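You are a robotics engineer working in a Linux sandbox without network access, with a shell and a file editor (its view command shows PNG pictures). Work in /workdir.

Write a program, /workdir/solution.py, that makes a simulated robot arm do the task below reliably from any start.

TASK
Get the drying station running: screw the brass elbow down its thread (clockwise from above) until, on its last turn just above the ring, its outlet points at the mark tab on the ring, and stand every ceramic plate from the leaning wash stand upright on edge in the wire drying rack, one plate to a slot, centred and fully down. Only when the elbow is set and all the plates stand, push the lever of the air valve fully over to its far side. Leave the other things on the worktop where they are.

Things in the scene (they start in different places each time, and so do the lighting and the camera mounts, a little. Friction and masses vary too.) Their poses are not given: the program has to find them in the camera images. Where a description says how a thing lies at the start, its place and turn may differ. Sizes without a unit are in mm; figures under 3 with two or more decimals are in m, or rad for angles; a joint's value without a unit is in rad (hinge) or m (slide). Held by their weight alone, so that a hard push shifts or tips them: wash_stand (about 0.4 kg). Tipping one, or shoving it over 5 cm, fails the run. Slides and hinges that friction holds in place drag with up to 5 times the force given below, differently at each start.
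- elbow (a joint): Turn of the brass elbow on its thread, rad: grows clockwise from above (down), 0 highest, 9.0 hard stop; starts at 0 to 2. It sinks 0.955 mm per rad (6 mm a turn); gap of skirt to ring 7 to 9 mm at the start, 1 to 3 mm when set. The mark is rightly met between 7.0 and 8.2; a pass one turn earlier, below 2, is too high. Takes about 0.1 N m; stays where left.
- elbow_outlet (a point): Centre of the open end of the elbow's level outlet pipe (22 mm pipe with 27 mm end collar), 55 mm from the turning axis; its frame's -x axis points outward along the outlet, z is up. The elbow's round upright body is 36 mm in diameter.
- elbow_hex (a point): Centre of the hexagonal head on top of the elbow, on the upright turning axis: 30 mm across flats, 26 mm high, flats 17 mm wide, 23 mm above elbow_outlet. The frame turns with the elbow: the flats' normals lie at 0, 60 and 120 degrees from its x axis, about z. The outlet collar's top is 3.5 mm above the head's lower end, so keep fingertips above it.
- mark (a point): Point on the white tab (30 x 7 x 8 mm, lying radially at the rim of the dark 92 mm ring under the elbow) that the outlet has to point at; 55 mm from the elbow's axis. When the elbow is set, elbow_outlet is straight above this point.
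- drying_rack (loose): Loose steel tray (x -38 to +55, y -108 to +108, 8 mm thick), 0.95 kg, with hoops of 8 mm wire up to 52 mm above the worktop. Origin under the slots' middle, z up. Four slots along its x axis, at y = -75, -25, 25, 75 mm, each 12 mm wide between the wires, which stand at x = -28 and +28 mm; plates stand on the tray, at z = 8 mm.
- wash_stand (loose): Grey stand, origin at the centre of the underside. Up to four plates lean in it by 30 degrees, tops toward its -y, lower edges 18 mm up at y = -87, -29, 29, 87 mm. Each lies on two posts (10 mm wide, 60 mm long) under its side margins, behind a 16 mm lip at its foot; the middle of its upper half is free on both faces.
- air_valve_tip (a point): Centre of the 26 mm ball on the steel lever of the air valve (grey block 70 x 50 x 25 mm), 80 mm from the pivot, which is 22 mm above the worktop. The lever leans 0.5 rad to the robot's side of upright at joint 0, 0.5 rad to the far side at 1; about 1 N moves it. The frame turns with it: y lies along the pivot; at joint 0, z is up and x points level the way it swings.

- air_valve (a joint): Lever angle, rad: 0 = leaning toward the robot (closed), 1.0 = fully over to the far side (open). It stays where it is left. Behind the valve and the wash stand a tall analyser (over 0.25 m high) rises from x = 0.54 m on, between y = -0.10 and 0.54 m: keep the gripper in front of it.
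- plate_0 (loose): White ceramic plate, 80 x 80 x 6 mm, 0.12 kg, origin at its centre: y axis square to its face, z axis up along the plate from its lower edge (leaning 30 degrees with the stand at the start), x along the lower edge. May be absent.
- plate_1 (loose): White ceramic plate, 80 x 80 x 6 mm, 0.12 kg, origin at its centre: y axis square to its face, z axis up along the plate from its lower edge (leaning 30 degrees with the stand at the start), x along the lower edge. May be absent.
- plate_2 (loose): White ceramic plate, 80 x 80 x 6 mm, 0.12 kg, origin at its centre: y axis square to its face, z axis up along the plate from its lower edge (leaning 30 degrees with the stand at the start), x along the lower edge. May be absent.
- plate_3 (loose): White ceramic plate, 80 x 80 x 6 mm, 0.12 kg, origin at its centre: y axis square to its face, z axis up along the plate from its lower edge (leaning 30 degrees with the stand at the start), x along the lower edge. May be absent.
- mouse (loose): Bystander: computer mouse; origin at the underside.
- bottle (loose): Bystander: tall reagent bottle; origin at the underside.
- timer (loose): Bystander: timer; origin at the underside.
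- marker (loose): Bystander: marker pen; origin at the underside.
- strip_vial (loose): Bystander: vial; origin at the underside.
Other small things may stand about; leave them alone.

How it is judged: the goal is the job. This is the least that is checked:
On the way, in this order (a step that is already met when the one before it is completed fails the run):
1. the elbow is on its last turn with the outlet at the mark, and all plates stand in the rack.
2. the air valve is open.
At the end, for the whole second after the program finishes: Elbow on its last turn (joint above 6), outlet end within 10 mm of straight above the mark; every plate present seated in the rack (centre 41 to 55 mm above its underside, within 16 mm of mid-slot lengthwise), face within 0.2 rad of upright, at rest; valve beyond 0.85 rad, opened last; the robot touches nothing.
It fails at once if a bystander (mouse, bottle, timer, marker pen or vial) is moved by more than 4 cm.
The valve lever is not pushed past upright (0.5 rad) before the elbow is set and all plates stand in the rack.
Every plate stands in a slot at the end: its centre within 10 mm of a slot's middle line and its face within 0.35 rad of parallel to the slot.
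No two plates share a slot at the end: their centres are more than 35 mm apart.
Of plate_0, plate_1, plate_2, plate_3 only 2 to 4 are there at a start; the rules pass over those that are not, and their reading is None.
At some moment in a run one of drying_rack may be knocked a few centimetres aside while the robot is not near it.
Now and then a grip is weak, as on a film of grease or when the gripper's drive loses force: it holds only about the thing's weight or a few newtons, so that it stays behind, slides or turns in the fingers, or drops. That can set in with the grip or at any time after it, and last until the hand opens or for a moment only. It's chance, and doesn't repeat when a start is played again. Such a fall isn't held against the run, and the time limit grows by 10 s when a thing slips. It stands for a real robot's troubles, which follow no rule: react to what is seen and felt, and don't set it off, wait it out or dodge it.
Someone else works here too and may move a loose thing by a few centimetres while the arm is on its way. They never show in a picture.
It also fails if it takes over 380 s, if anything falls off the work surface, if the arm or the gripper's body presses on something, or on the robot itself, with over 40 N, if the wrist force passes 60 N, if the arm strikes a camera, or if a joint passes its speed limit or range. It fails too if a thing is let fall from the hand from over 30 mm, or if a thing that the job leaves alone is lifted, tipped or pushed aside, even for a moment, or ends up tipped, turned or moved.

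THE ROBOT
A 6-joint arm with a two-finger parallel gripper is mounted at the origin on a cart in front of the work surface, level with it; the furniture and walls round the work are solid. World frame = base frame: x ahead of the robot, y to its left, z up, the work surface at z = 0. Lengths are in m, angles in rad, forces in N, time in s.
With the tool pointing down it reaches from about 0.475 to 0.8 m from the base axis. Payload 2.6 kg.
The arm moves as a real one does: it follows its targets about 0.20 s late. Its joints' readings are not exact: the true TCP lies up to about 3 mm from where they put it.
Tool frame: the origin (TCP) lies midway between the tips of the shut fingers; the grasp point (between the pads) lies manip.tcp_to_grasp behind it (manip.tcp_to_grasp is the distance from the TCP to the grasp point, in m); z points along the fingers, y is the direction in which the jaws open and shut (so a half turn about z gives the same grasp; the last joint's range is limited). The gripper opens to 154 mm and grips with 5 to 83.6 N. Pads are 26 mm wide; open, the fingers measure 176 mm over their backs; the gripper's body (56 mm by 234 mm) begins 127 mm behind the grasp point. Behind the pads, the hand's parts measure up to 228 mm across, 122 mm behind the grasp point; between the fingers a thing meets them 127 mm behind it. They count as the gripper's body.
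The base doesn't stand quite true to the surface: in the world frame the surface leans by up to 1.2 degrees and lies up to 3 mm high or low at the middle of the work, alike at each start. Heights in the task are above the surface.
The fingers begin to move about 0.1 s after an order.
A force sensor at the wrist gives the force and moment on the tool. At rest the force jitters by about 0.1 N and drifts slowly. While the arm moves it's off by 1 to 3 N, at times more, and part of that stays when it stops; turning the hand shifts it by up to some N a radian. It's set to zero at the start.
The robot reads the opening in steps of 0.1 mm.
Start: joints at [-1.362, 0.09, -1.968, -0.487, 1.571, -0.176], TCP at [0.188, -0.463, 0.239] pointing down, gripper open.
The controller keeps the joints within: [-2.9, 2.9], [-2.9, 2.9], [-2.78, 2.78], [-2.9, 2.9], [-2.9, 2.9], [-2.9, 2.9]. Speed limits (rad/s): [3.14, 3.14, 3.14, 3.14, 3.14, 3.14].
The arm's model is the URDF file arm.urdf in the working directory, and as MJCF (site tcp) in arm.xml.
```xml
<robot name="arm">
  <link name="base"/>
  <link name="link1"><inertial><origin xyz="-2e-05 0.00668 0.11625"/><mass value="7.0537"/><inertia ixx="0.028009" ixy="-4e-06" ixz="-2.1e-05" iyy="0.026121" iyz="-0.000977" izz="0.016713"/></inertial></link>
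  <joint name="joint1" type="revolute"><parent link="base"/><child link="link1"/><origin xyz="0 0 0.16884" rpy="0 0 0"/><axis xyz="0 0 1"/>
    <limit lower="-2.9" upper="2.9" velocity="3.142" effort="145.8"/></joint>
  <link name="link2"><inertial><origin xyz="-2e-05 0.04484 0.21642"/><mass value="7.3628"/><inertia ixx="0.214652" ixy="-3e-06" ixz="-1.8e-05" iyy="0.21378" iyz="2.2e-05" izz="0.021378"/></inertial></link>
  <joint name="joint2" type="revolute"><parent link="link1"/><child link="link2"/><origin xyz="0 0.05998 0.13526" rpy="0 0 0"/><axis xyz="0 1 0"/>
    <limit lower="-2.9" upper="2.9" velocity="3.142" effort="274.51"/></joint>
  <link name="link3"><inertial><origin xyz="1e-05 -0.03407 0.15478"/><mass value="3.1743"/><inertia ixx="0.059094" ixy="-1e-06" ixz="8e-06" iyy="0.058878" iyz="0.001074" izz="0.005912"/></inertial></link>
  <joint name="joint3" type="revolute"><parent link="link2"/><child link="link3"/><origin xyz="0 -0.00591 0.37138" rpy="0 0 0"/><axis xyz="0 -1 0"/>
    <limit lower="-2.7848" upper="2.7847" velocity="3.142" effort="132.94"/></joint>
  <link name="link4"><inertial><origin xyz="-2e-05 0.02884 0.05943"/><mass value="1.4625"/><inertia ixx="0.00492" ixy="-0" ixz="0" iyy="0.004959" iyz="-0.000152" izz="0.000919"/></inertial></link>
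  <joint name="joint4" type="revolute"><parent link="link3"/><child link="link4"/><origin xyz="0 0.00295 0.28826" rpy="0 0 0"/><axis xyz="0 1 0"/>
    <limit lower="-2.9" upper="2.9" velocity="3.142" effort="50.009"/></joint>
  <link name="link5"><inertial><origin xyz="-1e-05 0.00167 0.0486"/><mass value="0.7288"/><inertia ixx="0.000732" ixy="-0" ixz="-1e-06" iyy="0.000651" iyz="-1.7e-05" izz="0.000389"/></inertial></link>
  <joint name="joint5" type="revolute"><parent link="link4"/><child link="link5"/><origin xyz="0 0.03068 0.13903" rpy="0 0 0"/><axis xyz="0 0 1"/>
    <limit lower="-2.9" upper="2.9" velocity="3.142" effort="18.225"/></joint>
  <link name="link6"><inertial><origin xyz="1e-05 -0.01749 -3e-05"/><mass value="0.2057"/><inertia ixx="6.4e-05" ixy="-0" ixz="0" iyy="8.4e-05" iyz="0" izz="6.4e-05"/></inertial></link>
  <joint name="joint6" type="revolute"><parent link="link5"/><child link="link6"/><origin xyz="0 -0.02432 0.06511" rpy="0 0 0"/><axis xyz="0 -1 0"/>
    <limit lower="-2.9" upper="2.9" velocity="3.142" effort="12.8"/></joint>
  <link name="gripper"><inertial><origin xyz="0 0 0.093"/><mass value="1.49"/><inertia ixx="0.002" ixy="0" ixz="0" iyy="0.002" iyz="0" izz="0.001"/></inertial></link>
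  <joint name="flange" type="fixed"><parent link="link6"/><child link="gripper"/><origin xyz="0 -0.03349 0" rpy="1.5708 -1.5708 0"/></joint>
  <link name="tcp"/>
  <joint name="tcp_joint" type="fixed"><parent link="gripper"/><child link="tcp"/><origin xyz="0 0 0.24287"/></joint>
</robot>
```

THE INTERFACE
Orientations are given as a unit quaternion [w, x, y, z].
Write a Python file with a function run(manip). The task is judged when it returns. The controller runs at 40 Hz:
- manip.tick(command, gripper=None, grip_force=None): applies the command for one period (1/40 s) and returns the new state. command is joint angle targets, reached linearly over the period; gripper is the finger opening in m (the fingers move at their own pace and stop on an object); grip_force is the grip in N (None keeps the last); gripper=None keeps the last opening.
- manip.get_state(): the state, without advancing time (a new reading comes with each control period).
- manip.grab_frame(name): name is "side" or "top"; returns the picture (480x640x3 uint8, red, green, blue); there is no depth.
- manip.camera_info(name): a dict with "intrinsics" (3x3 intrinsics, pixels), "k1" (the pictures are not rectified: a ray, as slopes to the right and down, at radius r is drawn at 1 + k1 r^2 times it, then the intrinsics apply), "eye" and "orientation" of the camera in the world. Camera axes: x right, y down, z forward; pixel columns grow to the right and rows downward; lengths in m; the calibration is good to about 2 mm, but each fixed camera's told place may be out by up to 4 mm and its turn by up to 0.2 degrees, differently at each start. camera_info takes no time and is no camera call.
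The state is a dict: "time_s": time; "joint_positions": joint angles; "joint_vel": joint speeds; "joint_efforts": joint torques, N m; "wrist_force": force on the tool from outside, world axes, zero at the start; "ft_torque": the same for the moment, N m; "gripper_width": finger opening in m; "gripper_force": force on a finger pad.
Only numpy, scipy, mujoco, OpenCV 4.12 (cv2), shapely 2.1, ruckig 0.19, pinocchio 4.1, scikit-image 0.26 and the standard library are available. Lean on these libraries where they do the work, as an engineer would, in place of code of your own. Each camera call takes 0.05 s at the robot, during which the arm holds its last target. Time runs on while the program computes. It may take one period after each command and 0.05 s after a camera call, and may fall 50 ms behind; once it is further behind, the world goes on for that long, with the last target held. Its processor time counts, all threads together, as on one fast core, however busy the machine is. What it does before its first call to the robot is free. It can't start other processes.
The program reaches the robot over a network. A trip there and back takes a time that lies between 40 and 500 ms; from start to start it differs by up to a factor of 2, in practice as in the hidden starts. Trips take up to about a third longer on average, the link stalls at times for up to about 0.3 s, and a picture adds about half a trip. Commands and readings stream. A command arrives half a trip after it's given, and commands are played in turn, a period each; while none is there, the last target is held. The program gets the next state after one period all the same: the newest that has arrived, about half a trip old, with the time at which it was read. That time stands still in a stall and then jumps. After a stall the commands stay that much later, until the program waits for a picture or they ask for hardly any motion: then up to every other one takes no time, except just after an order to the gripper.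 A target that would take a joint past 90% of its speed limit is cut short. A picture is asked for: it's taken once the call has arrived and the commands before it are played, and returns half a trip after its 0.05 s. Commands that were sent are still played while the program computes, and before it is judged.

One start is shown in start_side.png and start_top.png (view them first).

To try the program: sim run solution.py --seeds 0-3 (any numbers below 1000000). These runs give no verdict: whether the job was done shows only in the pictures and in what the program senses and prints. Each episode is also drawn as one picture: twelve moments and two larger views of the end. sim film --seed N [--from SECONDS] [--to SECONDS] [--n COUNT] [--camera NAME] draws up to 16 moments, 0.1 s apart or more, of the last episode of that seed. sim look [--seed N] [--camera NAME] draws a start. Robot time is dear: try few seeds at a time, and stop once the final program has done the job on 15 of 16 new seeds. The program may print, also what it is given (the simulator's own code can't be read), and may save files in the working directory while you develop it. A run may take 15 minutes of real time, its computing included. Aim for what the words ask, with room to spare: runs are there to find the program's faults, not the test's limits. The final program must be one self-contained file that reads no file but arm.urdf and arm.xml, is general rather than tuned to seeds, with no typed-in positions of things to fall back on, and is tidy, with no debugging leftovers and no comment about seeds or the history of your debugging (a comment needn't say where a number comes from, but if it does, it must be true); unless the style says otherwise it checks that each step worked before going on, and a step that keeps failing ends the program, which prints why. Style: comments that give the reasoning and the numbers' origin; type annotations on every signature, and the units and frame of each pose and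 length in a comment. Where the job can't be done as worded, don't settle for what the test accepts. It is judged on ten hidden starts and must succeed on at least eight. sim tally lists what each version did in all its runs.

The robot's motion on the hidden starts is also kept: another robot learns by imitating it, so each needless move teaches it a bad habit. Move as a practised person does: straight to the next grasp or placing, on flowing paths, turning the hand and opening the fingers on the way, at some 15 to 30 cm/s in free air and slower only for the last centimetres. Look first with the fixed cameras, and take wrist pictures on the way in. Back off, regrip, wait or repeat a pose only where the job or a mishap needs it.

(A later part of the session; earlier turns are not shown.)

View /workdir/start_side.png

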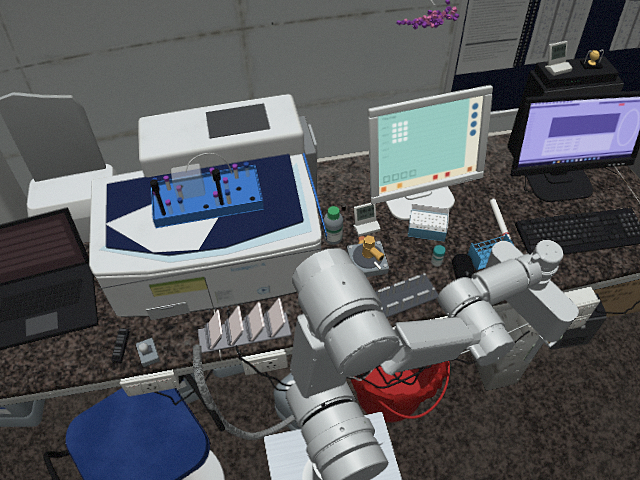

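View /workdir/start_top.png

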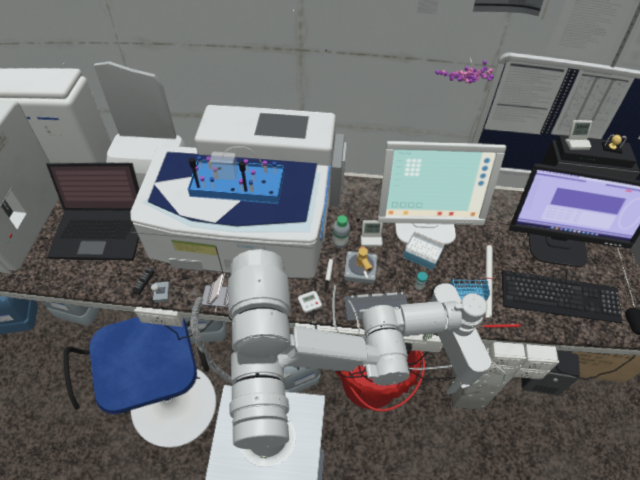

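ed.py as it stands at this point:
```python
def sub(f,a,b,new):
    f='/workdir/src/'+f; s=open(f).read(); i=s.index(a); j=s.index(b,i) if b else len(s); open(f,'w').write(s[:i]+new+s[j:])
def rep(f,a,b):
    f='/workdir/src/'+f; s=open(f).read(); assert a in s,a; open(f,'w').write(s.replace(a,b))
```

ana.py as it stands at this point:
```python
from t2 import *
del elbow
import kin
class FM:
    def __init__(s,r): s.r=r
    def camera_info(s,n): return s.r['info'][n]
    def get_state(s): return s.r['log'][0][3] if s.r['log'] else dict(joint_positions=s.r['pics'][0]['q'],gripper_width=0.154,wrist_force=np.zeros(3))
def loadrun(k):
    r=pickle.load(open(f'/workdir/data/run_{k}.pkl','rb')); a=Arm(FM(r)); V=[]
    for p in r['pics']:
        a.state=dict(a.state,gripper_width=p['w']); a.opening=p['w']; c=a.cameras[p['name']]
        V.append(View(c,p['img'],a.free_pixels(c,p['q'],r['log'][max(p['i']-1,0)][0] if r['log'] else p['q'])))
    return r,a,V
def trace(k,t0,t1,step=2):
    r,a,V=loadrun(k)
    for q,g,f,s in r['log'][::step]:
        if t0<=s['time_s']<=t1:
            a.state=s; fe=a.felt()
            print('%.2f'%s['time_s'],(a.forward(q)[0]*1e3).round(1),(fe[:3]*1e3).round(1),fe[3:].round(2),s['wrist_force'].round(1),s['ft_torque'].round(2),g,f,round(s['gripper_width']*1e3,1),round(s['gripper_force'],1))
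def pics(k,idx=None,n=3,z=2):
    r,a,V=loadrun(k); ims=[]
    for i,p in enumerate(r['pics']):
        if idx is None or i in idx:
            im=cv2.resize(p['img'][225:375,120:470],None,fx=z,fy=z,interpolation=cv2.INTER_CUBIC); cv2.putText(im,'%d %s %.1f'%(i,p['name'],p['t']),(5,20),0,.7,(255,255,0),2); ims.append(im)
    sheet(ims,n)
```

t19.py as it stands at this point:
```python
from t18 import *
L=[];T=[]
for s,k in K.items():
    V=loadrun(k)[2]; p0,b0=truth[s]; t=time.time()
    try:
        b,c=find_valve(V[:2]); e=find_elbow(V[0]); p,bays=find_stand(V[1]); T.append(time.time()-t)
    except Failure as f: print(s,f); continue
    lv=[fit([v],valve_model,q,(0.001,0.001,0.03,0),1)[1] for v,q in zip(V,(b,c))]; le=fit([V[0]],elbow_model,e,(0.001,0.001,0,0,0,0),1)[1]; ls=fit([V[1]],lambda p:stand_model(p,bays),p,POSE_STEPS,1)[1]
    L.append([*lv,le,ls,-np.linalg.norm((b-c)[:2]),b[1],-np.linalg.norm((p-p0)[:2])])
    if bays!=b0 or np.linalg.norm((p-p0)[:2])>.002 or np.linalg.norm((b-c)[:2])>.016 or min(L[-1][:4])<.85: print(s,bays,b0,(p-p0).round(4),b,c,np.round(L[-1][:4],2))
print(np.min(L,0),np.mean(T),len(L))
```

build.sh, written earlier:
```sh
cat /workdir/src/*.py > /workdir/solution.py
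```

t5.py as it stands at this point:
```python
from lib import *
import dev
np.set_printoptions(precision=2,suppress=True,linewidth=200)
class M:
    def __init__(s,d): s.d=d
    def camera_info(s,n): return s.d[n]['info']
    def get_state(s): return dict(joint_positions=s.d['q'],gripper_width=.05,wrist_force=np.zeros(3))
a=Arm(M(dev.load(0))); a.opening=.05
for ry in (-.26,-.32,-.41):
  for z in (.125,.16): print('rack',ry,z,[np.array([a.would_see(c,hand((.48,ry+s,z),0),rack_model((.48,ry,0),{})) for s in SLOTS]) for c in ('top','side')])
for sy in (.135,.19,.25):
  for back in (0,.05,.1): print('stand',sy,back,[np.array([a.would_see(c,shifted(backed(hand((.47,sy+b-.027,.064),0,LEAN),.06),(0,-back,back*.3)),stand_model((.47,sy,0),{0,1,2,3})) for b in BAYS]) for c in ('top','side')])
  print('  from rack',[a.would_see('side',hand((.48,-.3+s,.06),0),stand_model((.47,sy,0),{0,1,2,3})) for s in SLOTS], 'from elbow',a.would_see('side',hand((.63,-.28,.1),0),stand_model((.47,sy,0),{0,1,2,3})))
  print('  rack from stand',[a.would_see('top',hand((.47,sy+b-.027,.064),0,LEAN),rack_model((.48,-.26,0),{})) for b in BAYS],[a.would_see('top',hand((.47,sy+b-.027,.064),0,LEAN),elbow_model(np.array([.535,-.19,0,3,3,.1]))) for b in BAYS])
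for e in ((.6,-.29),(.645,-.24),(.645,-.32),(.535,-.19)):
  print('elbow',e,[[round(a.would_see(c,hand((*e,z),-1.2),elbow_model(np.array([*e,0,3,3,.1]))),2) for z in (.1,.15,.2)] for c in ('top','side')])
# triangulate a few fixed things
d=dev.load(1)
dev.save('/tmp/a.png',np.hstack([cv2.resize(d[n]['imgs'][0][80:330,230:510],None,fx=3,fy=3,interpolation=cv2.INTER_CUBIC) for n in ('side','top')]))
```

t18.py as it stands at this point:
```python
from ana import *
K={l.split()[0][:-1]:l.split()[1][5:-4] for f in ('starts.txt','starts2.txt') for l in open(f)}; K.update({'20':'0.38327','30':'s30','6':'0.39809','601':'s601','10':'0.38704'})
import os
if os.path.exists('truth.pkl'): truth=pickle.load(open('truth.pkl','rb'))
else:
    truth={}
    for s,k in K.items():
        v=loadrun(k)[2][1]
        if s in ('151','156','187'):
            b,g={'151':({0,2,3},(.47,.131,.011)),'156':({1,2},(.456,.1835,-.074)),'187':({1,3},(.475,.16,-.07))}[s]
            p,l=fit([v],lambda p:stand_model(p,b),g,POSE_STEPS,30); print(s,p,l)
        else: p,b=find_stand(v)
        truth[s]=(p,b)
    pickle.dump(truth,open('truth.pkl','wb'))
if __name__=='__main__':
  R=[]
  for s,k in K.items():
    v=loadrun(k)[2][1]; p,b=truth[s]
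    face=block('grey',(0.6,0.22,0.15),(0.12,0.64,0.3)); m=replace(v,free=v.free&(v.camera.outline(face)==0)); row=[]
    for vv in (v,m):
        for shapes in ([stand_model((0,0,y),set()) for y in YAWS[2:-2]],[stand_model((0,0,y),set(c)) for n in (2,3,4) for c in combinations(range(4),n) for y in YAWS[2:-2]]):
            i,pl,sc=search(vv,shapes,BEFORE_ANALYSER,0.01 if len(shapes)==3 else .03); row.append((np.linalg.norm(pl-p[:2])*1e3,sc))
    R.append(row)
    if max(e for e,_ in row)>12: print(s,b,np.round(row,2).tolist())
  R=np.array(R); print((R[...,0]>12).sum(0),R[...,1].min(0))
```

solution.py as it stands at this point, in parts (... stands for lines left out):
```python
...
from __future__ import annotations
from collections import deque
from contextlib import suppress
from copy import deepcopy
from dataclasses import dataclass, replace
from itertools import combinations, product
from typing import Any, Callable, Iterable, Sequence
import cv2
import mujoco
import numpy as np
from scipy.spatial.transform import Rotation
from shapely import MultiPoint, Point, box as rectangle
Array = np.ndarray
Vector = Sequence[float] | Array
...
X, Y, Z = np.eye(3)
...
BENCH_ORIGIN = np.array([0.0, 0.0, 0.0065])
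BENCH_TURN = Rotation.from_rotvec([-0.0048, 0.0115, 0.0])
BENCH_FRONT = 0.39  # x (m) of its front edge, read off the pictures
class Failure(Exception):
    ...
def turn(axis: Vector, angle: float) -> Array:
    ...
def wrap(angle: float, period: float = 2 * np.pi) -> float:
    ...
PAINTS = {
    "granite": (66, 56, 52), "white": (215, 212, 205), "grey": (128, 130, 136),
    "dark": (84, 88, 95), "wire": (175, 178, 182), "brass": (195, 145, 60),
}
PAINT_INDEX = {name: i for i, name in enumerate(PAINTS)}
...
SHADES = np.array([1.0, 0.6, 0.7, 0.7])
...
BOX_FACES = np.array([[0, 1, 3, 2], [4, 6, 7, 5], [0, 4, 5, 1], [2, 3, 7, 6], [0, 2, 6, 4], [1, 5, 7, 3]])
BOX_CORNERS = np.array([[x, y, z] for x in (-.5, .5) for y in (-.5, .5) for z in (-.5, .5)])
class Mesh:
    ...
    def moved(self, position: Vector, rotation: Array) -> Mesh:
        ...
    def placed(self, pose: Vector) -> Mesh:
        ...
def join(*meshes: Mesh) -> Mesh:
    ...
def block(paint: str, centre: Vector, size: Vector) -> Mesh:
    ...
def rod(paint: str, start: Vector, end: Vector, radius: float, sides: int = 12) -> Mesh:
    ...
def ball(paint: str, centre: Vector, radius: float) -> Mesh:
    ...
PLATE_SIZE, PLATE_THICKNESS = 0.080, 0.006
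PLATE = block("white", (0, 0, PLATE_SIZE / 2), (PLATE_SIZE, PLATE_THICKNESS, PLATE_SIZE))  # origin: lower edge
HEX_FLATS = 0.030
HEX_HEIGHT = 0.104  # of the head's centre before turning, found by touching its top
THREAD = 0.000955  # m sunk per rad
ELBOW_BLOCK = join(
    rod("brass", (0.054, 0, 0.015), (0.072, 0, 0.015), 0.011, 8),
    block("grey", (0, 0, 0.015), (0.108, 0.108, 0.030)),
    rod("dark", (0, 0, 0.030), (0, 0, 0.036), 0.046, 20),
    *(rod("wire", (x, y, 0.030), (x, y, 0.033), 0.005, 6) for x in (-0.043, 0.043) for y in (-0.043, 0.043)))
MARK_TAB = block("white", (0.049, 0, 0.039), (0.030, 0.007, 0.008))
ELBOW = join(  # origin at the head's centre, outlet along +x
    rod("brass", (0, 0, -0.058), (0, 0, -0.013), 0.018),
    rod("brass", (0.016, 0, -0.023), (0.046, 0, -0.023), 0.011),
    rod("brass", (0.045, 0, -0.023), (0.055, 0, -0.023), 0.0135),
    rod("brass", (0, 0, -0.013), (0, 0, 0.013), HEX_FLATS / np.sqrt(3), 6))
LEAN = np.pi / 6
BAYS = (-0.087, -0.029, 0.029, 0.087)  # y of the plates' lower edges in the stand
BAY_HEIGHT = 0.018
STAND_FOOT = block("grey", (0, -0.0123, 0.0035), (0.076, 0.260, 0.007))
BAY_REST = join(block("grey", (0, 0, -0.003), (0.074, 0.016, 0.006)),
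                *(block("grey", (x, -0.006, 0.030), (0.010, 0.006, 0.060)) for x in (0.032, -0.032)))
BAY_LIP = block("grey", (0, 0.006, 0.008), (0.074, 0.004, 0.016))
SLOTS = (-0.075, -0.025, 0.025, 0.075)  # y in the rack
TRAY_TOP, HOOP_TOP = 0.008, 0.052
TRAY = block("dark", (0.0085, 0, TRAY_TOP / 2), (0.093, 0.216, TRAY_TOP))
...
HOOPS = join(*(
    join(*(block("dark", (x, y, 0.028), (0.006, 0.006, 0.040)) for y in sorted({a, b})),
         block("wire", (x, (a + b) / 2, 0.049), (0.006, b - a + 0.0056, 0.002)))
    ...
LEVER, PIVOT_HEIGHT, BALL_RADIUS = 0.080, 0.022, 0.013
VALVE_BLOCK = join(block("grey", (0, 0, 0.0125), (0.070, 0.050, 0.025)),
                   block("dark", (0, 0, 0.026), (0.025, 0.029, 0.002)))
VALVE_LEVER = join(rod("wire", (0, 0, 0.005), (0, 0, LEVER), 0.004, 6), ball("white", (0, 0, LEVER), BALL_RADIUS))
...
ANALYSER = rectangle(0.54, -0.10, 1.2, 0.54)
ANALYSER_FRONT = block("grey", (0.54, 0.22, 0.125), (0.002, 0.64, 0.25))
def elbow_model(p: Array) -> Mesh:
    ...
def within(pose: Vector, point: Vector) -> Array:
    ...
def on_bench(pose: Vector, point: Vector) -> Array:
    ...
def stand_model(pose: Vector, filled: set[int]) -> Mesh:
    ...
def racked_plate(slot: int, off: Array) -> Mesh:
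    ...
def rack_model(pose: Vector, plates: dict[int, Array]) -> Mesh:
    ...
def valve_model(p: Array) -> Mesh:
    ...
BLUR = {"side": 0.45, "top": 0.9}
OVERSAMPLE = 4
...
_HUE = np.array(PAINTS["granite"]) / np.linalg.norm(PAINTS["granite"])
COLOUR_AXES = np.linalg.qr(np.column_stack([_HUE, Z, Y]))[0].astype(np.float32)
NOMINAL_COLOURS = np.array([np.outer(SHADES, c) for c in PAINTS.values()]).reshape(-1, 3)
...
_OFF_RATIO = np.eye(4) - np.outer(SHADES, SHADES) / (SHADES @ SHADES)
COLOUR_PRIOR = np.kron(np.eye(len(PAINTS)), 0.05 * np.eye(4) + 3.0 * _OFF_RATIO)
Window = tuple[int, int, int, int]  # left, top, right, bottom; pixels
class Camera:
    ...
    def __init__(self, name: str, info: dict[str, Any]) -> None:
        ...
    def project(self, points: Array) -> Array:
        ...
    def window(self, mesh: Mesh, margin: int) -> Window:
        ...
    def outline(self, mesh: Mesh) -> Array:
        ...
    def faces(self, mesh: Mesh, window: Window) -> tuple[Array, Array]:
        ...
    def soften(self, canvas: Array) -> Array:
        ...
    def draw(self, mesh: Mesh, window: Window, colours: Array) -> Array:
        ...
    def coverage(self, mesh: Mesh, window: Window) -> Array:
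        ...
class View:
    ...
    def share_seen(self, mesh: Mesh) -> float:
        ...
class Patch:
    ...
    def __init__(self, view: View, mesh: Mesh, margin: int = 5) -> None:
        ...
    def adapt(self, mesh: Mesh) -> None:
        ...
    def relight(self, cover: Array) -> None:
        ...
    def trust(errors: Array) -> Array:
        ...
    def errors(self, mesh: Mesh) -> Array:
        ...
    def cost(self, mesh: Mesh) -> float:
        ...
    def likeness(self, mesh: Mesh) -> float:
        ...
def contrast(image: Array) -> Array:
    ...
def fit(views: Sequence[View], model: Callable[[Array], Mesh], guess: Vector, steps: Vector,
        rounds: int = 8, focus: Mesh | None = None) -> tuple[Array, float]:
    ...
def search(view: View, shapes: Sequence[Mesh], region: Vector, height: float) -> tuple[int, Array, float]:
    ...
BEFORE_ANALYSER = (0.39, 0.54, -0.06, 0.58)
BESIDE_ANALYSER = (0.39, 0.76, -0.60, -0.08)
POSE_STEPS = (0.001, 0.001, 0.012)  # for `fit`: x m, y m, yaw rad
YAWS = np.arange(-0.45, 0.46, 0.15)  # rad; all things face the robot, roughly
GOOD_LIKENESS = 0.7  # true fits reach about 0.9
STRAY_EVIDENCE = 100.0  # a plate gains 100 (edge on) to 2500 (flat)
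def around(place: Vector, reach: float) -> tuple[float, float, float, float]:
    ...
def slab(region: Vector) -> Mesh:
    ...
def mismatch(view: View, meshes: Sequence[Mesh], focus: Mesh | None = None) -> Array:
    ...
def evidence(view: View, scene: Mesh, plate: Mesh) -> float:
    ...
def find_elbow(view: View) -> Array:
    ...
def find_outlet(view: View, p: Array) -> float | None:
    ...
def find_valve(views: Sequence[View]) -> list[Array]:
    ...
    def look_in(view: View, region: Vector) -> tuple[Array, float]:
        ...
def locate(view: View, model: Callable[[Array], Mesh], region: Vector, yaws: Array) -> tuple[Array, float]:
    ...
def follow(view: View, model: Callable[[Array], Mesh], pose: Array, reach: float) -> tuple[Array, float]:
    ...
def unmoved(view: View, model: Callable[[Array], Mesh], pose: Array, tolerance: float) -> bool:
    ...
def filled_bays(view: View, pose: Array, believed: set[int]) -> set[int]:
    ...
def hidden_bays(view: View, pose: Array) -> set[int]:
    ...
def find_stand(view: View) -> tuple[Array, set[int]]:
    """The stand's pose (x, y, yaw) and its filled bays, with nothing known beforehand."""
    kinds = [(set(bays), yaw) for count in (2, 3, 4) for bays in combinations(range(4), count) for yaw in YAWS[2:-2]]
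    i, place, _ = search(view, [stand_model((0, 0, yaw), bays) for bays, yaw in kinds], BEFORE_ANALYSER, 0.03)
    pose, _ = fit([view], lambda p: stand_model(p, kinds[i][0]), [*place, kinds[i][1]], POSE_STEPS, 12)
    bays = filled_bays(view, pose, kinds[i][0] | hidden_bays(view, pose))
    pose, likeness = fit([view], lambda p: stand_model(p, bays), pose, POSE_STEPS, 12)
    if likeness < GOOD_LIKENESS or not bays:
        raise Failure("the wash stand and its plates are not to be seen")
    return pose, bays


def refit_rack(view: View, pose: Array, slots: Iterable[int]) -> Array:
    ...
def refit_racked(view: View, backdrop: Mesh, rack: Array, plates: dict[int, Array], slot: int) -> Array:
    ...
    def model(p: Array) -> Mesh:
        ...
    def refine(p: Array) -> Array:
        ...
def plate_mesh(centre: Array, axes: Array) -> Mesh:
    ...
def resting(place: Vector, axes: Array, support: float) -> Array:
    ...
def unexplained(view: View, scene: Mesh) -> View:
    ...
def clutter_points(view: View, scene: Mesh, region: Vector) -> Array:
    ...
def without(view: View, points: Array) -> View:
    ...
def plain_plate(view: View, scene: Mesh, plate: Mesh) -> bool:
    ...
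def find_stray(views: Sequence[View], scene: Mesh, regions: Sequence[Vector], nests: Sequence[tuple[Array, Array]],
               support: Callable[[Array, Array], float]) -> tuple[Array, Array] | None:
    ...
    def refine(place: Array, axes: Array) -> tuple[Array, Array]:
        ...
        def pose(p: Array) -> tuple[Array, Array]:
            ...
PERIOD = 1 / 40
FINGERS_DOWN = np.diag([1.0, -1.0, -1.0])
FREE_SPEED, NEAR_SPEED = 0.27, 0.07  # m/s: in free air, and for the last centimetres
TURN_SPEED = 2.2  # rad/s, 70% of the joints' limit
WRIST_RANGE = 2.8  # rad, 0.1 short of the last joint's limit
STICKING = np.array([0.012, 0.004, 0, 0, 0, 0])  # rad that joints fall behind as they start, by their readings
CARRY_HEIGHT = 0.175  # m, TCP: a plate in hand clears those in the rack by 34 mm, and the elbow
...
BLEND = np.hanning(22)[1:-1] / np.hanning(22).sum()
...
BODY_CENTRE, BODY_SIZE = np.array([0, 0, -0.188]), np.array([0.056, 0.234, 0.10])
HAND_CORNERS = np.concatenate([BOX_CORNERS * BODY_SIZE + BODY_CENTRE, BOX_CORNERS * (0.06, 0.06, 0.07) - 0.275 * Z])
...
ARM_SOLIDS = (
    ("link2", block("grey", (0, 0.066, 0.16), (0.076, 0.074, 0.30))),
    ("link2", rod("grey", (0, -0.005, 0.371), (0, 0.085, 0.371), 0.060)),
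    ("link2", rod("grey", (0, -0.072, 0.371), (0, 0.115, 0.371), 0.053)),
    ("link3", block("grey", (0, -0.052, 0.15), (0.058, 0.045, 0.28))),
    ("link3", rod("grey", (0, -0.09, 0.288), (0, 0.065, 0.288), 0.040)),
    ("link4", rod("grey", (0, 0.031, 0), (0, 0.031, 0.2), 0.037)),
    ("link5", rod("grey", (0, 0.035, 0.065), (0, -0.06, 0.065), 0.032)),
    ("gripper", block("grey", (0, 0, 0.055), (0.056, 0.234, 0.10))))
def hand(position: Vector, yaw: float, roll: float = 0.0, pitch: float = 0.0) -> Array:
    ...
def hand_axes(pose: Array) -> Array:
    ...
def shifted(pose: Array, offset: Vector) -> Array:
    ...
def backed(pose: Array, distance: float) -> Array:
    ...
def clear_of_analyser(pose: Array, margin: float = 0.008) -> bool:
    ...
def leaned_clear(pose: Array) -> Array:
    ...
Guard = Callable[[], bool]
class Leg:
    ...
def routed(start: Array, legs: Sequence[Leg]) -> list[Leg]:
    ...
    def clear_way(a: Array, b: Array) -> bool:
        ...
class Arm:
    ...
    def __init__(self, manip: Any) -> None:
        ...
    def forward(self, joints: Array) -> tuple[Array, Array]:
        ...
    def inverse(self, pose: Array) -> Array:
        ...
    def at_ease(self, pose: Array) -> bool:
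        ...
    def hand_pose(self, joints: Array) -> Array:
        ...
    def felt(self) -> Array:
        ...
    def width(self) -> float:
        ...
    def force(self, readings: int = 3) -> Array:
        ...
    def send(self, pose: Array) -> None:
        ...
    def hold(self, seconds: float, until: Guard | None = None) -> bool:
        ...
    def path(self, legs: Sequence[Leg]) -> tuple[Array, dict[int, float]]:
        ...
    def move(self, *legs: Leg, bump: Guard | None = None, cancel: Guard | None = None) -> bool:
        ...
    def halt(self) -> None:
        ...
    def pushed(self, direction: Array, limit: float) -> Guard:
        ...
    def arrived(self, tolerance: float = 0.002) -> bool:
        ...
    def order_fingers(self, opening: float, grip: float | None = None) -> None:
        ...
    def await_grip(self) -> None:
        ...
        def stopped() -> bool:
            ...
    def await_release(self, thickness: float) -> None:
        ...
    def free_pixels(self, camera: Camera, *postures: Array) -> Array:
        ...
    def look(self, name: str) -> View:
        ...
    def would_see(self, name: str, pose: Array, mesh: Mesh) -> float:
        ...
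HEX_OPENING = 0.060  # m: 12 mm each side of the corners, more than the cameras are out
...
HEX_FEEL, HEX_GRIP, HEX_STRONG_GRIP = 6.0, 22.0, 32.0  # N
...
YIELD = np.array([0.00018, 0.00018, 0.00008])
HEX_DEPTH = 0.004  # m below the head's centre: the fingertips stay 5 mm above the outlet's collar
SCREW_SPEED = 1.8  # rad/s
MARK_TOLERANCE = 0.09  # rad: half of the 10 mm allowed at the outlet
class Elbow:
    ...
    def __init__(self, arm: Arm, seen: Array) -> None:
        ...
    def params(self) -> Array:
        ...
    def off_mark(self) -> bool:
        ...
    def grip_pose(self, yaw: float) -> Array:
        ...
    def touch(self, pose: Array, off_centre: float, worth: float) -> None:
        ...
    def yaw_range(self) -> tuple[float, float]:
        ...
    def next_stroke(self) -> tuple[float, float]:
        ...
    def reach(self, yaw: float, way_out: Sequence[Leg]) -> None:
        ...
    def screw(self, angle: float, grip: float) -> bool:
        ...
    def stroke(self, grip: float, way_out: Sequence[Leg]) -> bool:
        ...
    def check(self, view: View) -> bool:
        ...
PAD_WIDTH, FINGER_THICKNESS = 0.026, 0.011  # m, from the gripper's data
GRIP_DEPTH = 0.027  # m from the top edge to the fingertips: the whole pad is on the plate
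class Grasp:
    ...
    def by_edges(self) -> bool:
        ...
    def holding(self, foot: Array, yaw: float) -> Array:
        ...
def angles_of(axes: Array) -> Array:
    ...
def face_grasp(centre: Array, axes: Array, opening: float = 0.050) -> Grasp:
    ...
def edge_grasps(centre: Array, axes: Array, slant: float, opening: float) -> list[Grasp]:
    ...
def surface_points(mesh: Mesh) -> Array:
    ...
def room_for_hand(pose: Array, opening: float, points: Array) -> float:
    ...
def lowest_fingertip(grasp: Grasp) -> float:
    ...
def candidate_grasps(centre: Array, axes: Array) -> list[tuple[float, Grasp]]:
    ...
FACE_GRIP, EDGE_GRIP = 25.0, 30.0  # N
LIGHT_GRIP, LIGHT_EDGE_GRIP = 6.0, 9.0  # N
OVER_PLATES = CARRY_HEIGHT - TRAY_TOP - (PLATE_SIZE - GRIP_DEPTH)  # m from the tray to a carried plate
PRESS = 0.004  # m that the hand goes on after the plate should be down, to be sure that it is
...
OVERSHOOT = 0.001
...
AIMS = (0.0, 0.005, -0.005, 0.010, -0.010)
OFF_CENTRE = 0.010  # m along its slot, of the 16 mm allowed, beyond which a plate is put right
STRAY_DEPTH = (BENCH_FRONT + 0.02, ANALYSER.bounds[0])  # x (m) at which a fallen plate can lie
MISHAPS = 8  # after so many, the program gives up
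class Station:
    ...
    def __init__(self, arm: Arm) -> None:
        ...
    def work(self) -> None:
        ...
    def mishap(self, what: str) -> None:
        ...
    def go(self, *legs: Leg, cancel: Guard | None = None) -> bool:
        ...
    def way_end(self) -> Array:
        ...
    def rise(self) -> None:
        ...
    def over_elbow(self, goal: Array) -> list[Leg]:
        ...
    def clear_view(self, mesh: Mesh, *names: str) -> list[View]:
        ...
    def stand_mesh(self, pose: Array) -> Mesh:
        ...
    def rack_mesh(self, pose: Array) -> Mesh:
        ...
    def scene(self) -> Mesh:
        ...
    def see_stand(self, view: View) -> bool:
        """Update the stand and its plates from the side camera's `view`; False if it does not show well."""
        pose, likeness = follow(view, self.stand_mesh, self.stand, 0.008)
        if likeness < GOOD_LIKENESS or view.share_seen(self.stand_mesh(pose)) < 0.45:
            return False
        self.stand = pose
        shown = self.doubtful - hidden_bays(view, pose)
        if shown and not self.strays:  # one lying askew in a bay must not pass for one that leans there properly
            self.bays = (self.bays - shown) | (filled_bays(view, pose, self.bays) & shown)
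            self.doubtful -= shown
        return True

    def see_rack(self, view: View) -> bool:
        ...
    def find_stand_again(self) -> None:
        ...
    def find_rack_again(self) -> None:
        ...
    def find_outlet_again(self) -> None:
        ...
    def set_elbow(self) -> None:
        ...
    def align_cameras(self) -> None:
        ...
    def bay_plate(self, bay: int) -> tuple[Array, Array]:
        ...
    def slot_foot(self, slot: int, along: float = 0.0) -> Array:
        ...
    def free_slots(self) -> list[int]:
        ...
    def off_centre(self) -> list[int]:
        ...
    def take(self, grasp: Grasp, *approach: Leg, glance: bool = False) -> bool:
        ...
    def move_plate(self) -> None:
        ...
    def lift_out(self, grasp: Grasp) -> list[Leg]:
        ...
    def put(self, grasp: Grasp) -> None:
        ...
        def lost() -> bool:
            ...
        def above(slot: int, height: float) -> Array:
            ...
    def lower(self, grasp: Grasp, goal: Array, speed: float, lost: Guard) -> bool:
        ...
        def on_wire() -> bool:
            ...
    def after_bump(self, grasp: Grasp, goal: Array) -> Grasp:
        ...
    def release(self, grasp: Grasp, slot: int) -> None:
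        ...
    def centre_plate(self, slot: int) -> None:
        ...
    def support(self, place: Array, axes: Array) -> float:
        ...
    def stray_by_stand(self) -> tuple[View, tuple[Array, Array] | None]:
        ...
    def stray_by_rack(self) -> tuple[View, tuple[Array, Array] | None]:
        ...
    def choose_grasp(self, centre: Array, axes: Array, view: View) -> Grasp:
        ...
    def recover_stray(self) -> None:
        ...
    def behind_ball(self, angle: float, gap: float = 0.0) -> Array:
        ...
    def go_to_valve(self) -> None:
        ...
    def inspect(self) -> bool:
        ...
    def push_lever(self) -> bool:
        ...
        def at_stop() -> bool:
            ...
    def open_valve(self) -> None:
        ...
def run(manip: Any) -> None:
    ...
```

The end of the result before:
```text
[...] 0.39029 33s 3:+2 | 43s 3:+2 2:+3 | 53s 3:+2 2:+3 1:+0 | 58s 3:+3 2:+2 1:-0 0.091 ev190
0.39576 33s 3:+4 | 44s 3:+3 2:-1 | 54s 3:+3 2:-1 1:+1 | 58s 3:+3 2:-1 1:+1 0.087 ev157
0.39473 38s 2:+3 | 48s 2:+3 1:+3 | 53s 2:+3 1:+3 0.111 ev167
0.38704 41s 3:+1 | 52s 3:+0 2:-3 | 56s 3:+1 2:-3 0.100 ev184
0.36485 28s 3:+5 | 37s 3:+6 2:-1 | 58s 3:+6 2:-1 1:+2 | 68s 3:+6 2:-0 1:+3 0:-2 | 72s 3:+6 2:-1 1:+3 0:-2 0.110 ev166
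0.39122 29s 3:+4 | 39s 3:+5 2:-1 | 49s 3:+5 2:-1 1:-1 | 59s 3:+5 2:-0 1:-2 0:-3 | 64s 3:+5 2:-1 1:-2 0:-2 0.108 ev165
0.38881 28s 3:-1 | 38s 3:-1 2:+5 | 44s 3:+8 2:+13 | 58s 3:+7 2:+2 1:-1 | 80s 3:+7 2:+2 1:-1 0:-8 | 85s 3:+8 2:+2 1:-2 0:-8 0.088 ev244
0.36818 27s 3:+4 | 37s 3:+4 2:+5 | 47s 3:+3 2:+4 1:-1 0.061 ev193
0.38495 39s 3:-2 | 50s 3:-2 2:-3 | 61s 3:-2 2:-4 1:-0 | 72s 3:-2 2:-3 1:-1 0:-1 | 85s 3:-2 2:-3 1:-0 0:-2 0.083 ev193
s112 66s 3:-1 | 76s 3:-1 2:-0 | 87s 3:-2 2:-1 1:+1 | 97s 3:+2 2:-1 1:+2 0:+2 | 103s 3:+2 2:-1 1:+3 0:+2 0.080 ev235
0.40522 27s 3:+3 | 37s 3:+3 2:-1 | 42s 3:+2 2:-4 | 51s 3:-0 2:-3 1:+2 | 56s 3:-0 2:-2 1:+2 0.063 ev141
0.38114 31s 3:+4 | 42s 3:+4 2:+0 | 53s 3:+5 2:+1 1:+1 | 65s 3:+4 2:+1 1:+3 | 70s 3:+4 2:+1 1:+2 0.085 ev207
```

```bash
cd /workdir && cat > ov.py <<'E'
import cv2,glob,numpy as np,subprocess,sys,re
ims=[]
for s in range(int(sys.argv[1]),int(sys.argv[2])+1):
    f=sorted(glob.glob(f'pics/film_*_{s}.png'))[-1]; e=cv2.imread(f,0)[675:,:600]; row=[]
    for t,(x0,x1) in ((0,(270,375)),(5,(350,430))):
        p=re.search(r'/workdir\S*png',subprocess.run(f'sim film --seed {s} --from {t} --to {t+.05} --n 1 --camera top',shell=True,capture_output=True,text=True).stdout)[0]
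        a=cv2.imread(p,0)[:,:600]; o=(255*(np.dstack([e,e,a])/255)**0.7).astype(np.uint8)
        row.append(cv2.resize(o[190:295,x0:x1],None,fx=2.6,fy=2.6,interpolation=cv2.INTER_CUBIC))
    c=np.hstack(row); cv2.putText(c,str(s),(5,22),0,.8,(0,255,255),2); ims.append(c)
cv2.imwrite('/tmp/a.png',np.vstack([np.hstack(ims[i:i+4]) for i in range(0,len(ims),4)]))
E
python ov.py 800 807
```

View /tmp/a.png

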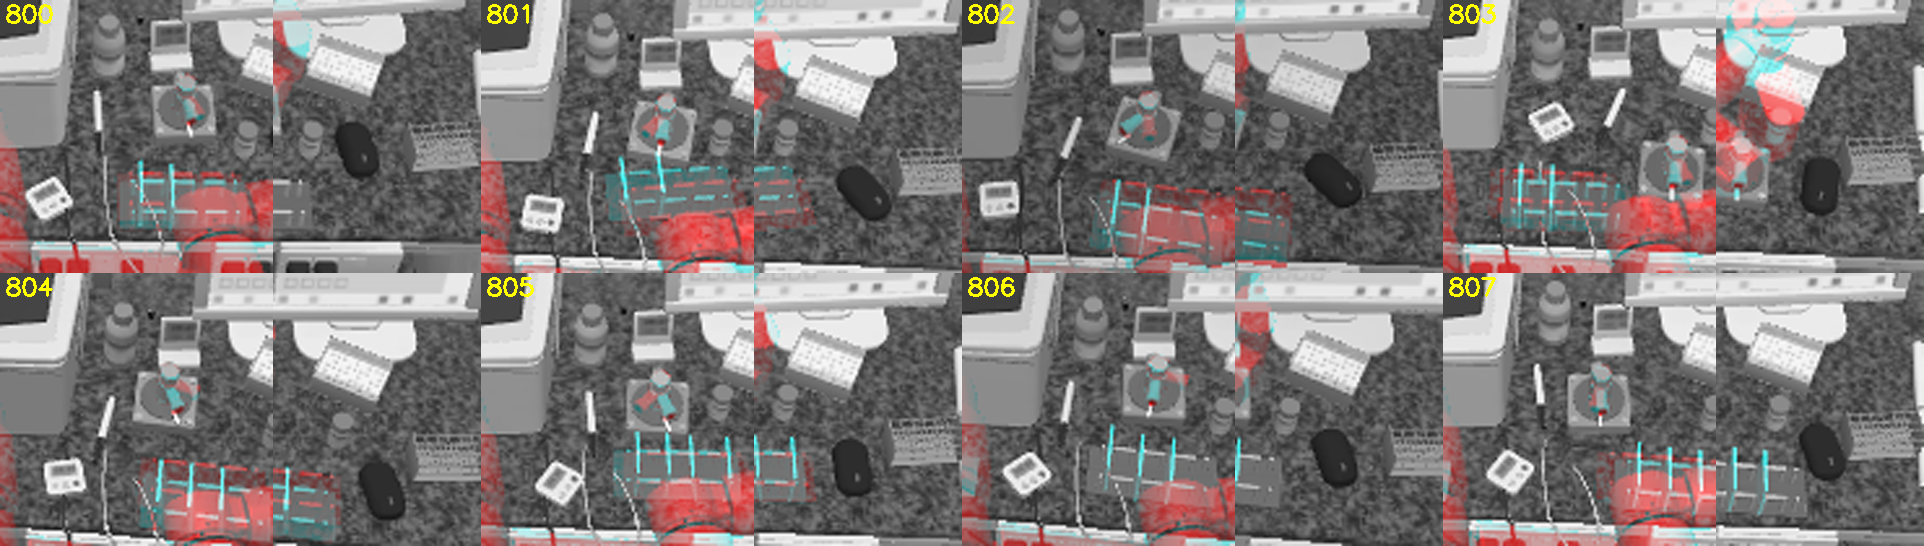

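```bash
cd /workdir && for s in 803 802; do (cat rec.py; echo "# $s") > rec_$s.py; sim run rec_$s.py --seeds $s | cut -c1-200 | grep -E "seed.*ran|peaks|follow|Mishap|moved by|refit|Done|data/"; done; sim tally | tail -3
```

```text
seed 803: ran (43.27 s, 0.79 s of it while the program computed)
  peaks (forces smoothed over 0.04 s; joint_speed as a share of its limit): {'wrist_N': 30.4, 'joint_speed': 0.7}; upsets: ['drying_rack knocked at 12.9 s', 'drying_rack was moved 28 mm at 15.3 s']
    13.7     follow ('side', 0.93, [0.0, -0.0, -0.3])
    23.5     follow ('side', 0.93, [0.1, 0.1, 1.9])
    27.9     follow ('top', 0.93, [0.0, 0.0, -1.2])
    28.1     refit_racked (3, [2.7, 0.3, 1.2, -4.8])
    33.6     follow ('side', 0.92, [0.1, -0.5, -0.8])
    37.2     follow ('top', 0.94, [0.0, -0.3, 0.7])
    37.4     refit_racked (2, [-0.3, -0.5, 3.8, 12.6])
    37.4     refit_racked (3, [3.0, 0.5, 1.9, -2.9])
    41.8     follow ('top', 0.94, [-0.0, 0.1, -1.2])
    41.8 Done: the outlet is +0.02 rad from the mark, the plates stand +3, -0 mm from mid-slot, and the valve is open.
    data/run_0.38308.pkl
seed 802: ran (56.03 s, 1.11 s of it while the program computed)
  peaks (forces smoothed over 0.04 s; joint_speed as a share of its limit): {'wrist_N': 19.77, 'joint_speed': 0.71}; upsets: ['drying_rack knocked at 32.4 s']
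    14.6     follow ('side', 0.95, [-0.0, 0.0, -0.0])
    25.6     follow ('side', 0.94, [-1.4, -5.2, -7.6])
    30.1     follow ('top', 0.93, [0.0, -0.7, -1.5])
    30.2     refit_racked (3, [2.0, -1.5, -7.3, 1.1])
    33.7 Mishap: the rack is not where it was.
    35.5     follow ('top', 0.93, [-40.5, 9.5, -34.7])
    35.7     refit_racked (3, [12.0, -2.3, 3.8, 14.9])
    35.7 The rack has moved by 42 mm.
    40.2     follow ('side', 0.92, [-1.1, -4.9, -3.1])
    40.2 Mishap: a plate stands +12 mm from the middle of its slot.
    45.6     follow ('side', 0.91, [-0.1, -0.1, -0.1])
    49.6     follow ('top', 0.95, [0.3, -0.2, -1.7])
    49.6     refit_racked (2, [1.1, -1.8, -16.4, 0.8])
    49.8     refit_racked (3, [2.1, 0.3, -0.0, -5.4])
    54.5     follow ('top', 0.96, [0.0, -0.1, -0.5])
    54.6 Done: the outlet is +0.05 rad from the mark, the plates stand +2, +1 mm from mid-slot, and the valve is open.
    data/run_0.36952.pkl
version 34, rec_803.py: 1 runs, on seeds 803; peak wrist force 30 N, highest fall 0 mm, largest shift of a thing to be left alone 1 mm
version 35, rec_802.py: 1 runs, on seeds 802; peak wrist force 20 N, highest fall 0 mm, largest shift of a thing to be left alone 11 mm
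The program as it stands hasn't run.
```

```bash
cd /workdir && python - <<'E'
from ed import *
rep('i_job.py','''        self.stand = pose
        shown = self.doubtful - hidden_bays(view, pose)
''','''        shift = pose[1] - self.stand[1]
        if abs(shift) < 0.01:
            # Pinching a plate draws the light stand to where the hand took it to be. A small shift is
            # therefore the camera's error, and with that put right the next pinch leaves the stand alone.
            view.camera.eye[1] -= shift
            pose[1] -= shift
        self.stand = pose
        shown = self.doubtful - hidden_bays(view, pose)
''')
E
sh build.sh; awk 'length>120' solution.py; (cat rec.py; echo "# d") > rec_d.py; sim run rec_d.py --seeds 802 | cut -c1-200 | grep -E "seed.*ran|follow ..side|Mishap|Done"; sim tally | tail -2
```

```text
seed 802: ran (56.57 s, 1.39 s of it while the program computed)
    14.8     follow ('side', 0.95, [-0.0, 0.0, -0.2])
    25.9     follow ('side', 0.94, [-1.4, -5.4, -7.6])
    34.0 Mishap: the rack is not where it was.
    40.8     follow ('side', 0.92, [-0.0, 0.0, -3.6])
    40.8 Mishap: a plate stands +12 mm from the middle of its slot.
    46.2     follow ('side', 0.92, [-0.0, 0.0, 0.1])
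    55.1 Done: the outlet is +0.04 rad from the mark, the plates stand +3, +1 mm from mid-slot, and the valve is open.
version 36, rec_d.py: 1 runs, on seeds 802; peak wrist force 22 N, highest fall 0 mm, largest shift of a thing to be left alone 7 mm
The program as it stands hasn't run.
```

```bash
cd /workdir && md5sum solution.py && sim run solution.py --seeds 900-903 | cut -c1-220 | grep -vE "printed:|drawn"
```

```bash
cd /workdir && sim run solution.py --seeds 904-907 | cut -c1-220 | grep -vE "printed:|drawn"; sim tally | tail -1
```

```text
334ff5cd16c41eda4177fe89af18f9d3  solution.py
seed 900: ran (45.12 s, 0.82 s of it while the program computed)
  peaks (forces smoothed over 0.04 s; joint_speed as a share of its limit): {'wrist_N': 17.57, 'joint_speed': 0.75}
    Done: the outlet is +0.04 rad from the mark, the plates stand +2, +2 mm from mid-slot, and the valve is open.
seed 901: ran (56.31 s, 1.15 s of it while the program computed)
  peaks (forces smoothed over 0.04 s; joint_speed as a share of its limit): {'wrist_N': 24.35, 'joint_speed': 0.72}; upsets: ['drying_rack knocked at 27.6 s']
    The rack has moved by 29 mm.
    Done: the outlet is +0.03 rad from the mark, the plates stand +4, +4, +3 mm from mid-slot, and the valve is open.
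seed 902: ran (69.15 s, 0.56 s of it while the program computed)
  peaks (forces smoothed over 0.04 s; joint_speed as a share of its limit): {'wrist_N': 37.2, 'joint_speed': 0.75}; upsets: ['drying_rack was moved 22 mm at 2.5 s']
    Mishap: the wash stand is not where it was.
    Mishap: the wash stand is not where it was.
    Mishap: the wash stand is not where it was.
    Mishap: the wash stand is not where it was.
    Mishap: the wash stand is not where it was.
    Mishap: the wash stand is not where it was.
    Mishap: the wash stand is not where it was.
    Mishap: the wash stand is not where it was.
    Stopped: too many mishaps, the last being that the wash stand is not where it was.
seed 903: ran (49.59 s, 1.04 s of it while the program computed)
  peaks (forces smoothed over 0.04 s; joint_speed as a share of its limit): {'wrist_N': 22.11, 'joint_speed': 0.7}; upsets: ['drying_rack knocked at 31.7 s']
    Mishap: the rack is not where it was.
    The rack has moved by 38 mm.
    Done: the outlet is +0.03 rad from the mark, the plates stand +3, +0 mm from mid-slot, and the valve is open.
4 run
```

```text
seed 904: ran (55.88 s, 1.18 s of it while the program computed)
  peaks (forces smoothed over 0.04 s; joint_speed as a share of its limit): {'wrist_N': 27.31, 'joint_speed': 0.72}; upsets: ['drying_rack was moved 30 mm at 2.2 s']
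    Done: the outlet is +0.03 rad from the mark, the plates stand +1, +0, +1 mm from mid-slot, and the valve is open.
seed 905: ran (62.77 s, 1.14 s of it while the program computed)
  peaks (forces smoothed over 0.04 s; joint_speed as a share of its limit): {'wrist_N': 22.7, 'joint_speed': 0.78}; upsets: ['drying_rack was moved 29 mm at 2.4 s', 'drying_rack knocked at 53.6 s']
    The rack has moved by 37 mm.
    Done: the outlet is +0.01 rad from the mark, the plates stand -3, -8 mm from mid-slot, and the valve is open.
seed 906: ran (66.45 s, 1.82 s of it while the program computed)
  peaks (forces smoothed over 0.04 s; joint_speed as a share of its limit): {'wrist_N': 19.93, 'joint_speed': 0.7}; upsets: ['drying_rack was moved 26 mm at 2.4 s', 'drying_rack knocked at 62.9 s']
    The rack has moved by 15 mm.
    Done: the outlet is +0.02 rad from the mark, the plates stand +2, -3, -2, -1 mm from mid-slot, and the valve is open.
seed 907: ran (55.28 s, 1.13 s of it while the program computed)
  peaks (forces smoothed over 0.04 s; joint_speed as a share of its limit): {'wrist_N': 33.27, 'joint_speed': 0.7}; upsets: ['drying_rack was moved 28 mm at 2.0 s']
    Done: the outlet is +0.01 rad from the mark, the plates stand +2, +2, +3 mm from mid-slot, and the valve is open.
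4 run
version 37, solution.py as it stands: 8 runs, on seeds 900-907; peak wrist force 37 N, highest fall 0 mm, largest shift of a thing to be left alone 4 mm
```

```bash
cd /workdir && sim run rec.py --seeds 902 | cut -c1-200 | grep -vE "drawn" | head -12 ; k=$(ls -t data/run_0*.pkl | head -1); cp $k data/run_s902.pkl; cat > t23.py <<'E'
from ana import *
r,a,V=loadrun('s902'); p,b=find_stand(V[1]); print(p,b); ims=[]
for i in (1,2,3,4,5):
    v=V[i]; m=lambda q:stand_model(q,b); q,l=fit([v],m,p,(0.001,0.001,0),4); print(i,v.camera.name,v.share_seen(m(p)),(q-p)*1e3,l); ims.append(show(v,m(p),5))
sheet(ims,2)
E
python t23.py
```

View /tmp/a.png

```text
seed 902: ran (69.59 s, 0.9 s of it while the program computed)
  peaks (forces smoothed over 0.04 s; joint_speed as a share of its limit): {'wrist_N': 37.68, 'joint_speed': 0.75}; upsets: ['drying_rack was moved 22 mm at 2.8 s']
  printed:
    14.5     follow ('side', 0.84, [-0.1, 0.0, -2.9])
    17.5     unmoved ('side', False, 0.35)
    17.5 Mishap: the wash stand is not where it was.
    20.8     follow ('side', 0.88, [0.2, 0.0, 3.0])
    23.7     unmoved ('side', False, 0.36)
    23.7 Mishap: the wash stand is not where it was.
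    27.1     follow ('side', 0.88, [0.1, -0.0, 0.9])
    30.1     unmoved ('side', False, 0.36)
    30.1 Mishap: the wash stand is not where it was.
[ 0.4639  0.1435 -0.0676] {0, 1, 2}
1 side 0.904627539503386 [0.0591 0.015  0.    ] 0.8608162999153137
2 side 0.6687358916478555 [-0.0091 -0.0275  0.    ] 0.8312300443649292
3 side 0.37697516930022573 [0.0617 0.2233 0.    ] 0.6891666054725647
4 side 0.9983069977426636 [ 0.1503 -0.0292  0.    ] 0.8717268705368042
5 side 0.3792325056433409 [0.0177 0.3904 0.    ] 0.6965066194534302
```

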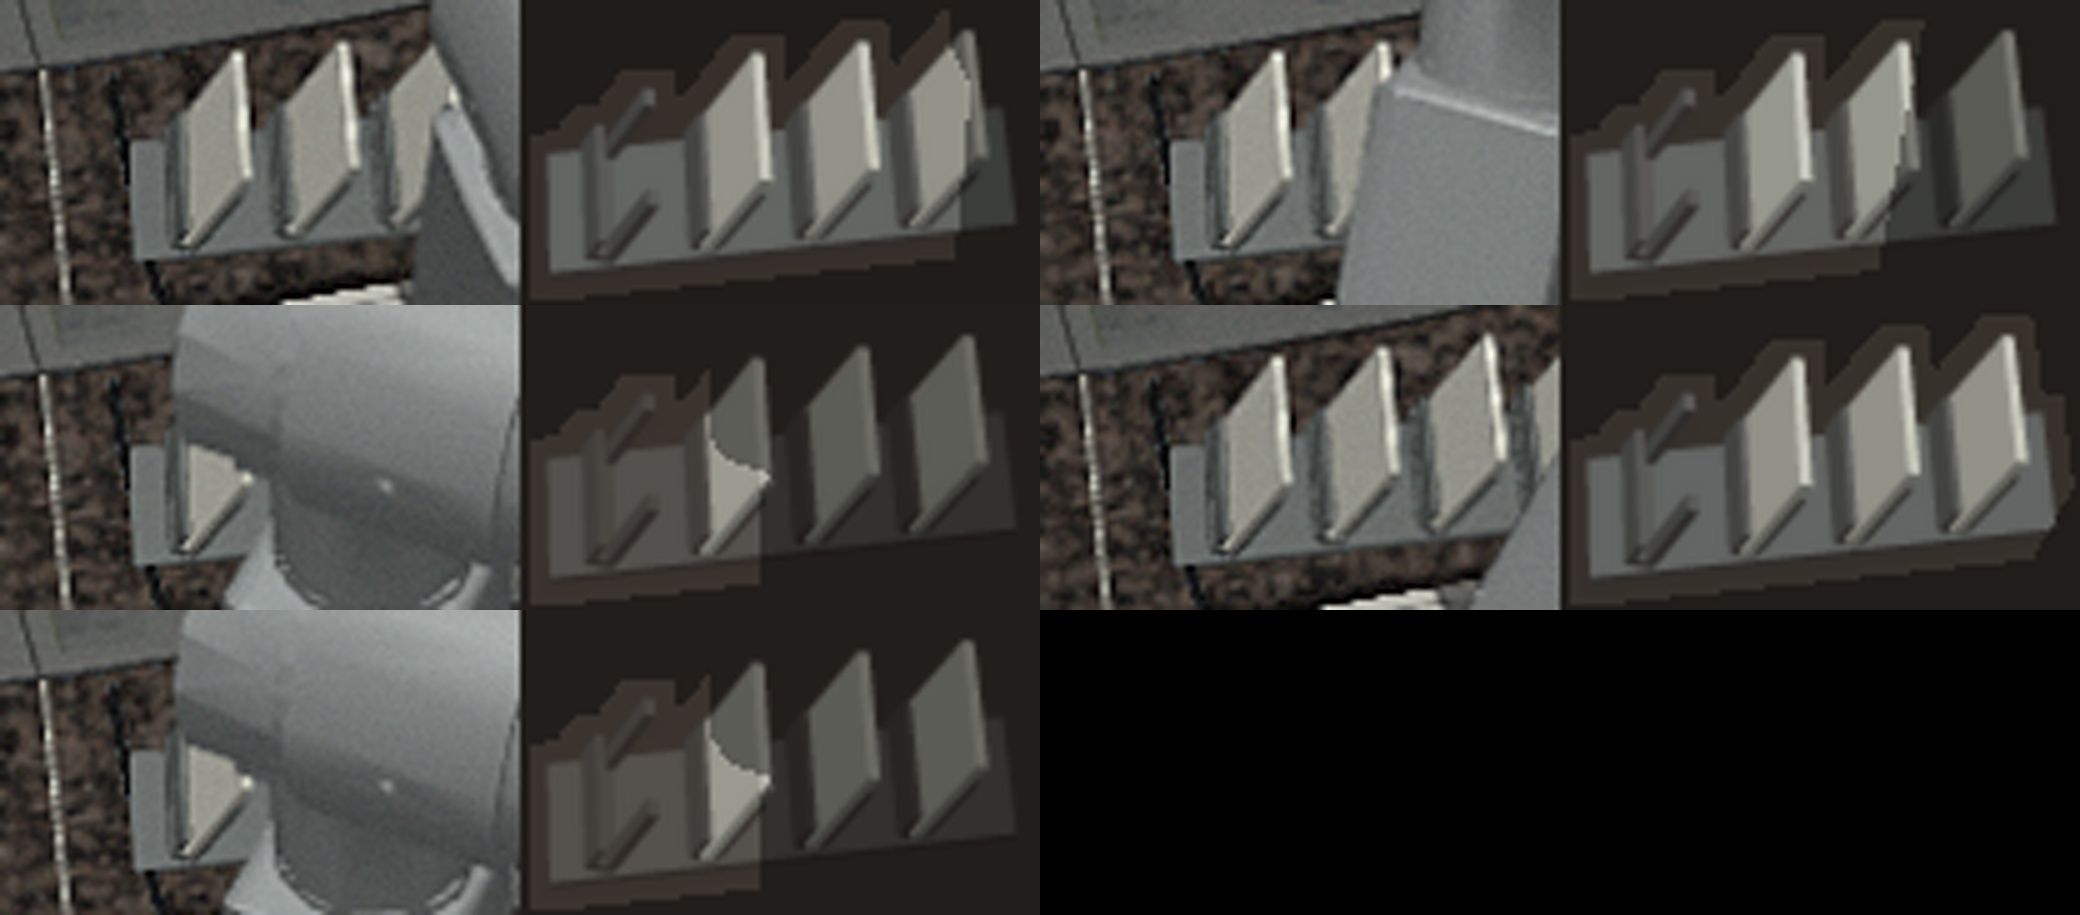

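```bash
cd /workdir && python - <<'E'
from ed import *
rep('e_find.py','''    pose, _ = fit([view], lambda p: stand_model(p, kinds[i][0]), [*place, kinds[i][1]], POSE_STEPS, 12)
    bays = filled_bays(view, pose, kinds[i][0] | hidden_bays(view, pose))
''','''    first, _ = fit([view], lambda p: stand_model(p, kinds[i][0]), [*place, kinds[i][1]], POSE_STEPS, 12)
    # The bays are all alike, so with some of them hidden the match may be bays off; the foot's end tells.
    options = []
    for off in (0, 1, 2, -1):
        pose = first - (*turn(Z, first[2])[:2, 1] * off * (BAYS[1] - BAYS[0]), 0)
        same_plates = {bay + off for bay in kinds[i][0]} & set(range(4))
        options.append((pose, filled_bays(view, pose, same_plates | hidden_bays(view, pose))))
    pose, bays = options[np.argmin(mismatch(view, [stand_model(*option) for option in options]))]
''')
s=open('t18.py').read().replace("'10':'0.38704'}","'10':'0.38704','902':'s902'}").replace("if __name__","truth['902']=(np.array([.46,.0856,-.068]),{0,1,2,3})\nif __name__"); open('t18.py','w').write(s)
E
sh build.sh; awk 'length>120' solution.py; python t19.py; python - <<'E'
from ana import *
v=loadrun('s902')[2][1]; p,b=find_stand(v); print(p,b,hidden_bays(v,p))
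# harder: hide the -y end of the stand in the saved starts, as if it stood further behind the arm
from t18 import K,truth
bad=0;n=0
for s,k in list(K.items())[::2]:
    v=loadrun(k)[2][1]; p0,b0=truth[s]
    cover=block('grey',(0,-0.16,0.045),(0.2,0.2,0.09)).placed(p0); w=replace(v,free=v.free&(v.camera.outline(cover)==0)); n+=1
    try: p,b=find_stand(w); ok=np.linalg.norm((p-p0)[:2])<.005 and b-hidden_bays(w,p)==b0-hidden_bays(w,p) and b>=b0
    except Failure as f: ok=False; p=b=f
    if not ok: bad+=1; print(s,p0,b0,p,b)
print(bad,n)
E
```

```text
124 {0, 2} {0, 2} [ 0.      0.     -0.0002] [0.4817 0.419  0.0963 0.    ] [0.4656 0.4201 0.1056 0.    ] [0.93 0.91 0.97 0.96]
[ 0.8941  0.8727  0.9255  0.8814 -0.0161  0.3032 -0.0005] 0.9068770701030515 106
[ 0.4602  0.0856 -0.0684] {0, 1, 2, 3} {0}
0 53
```

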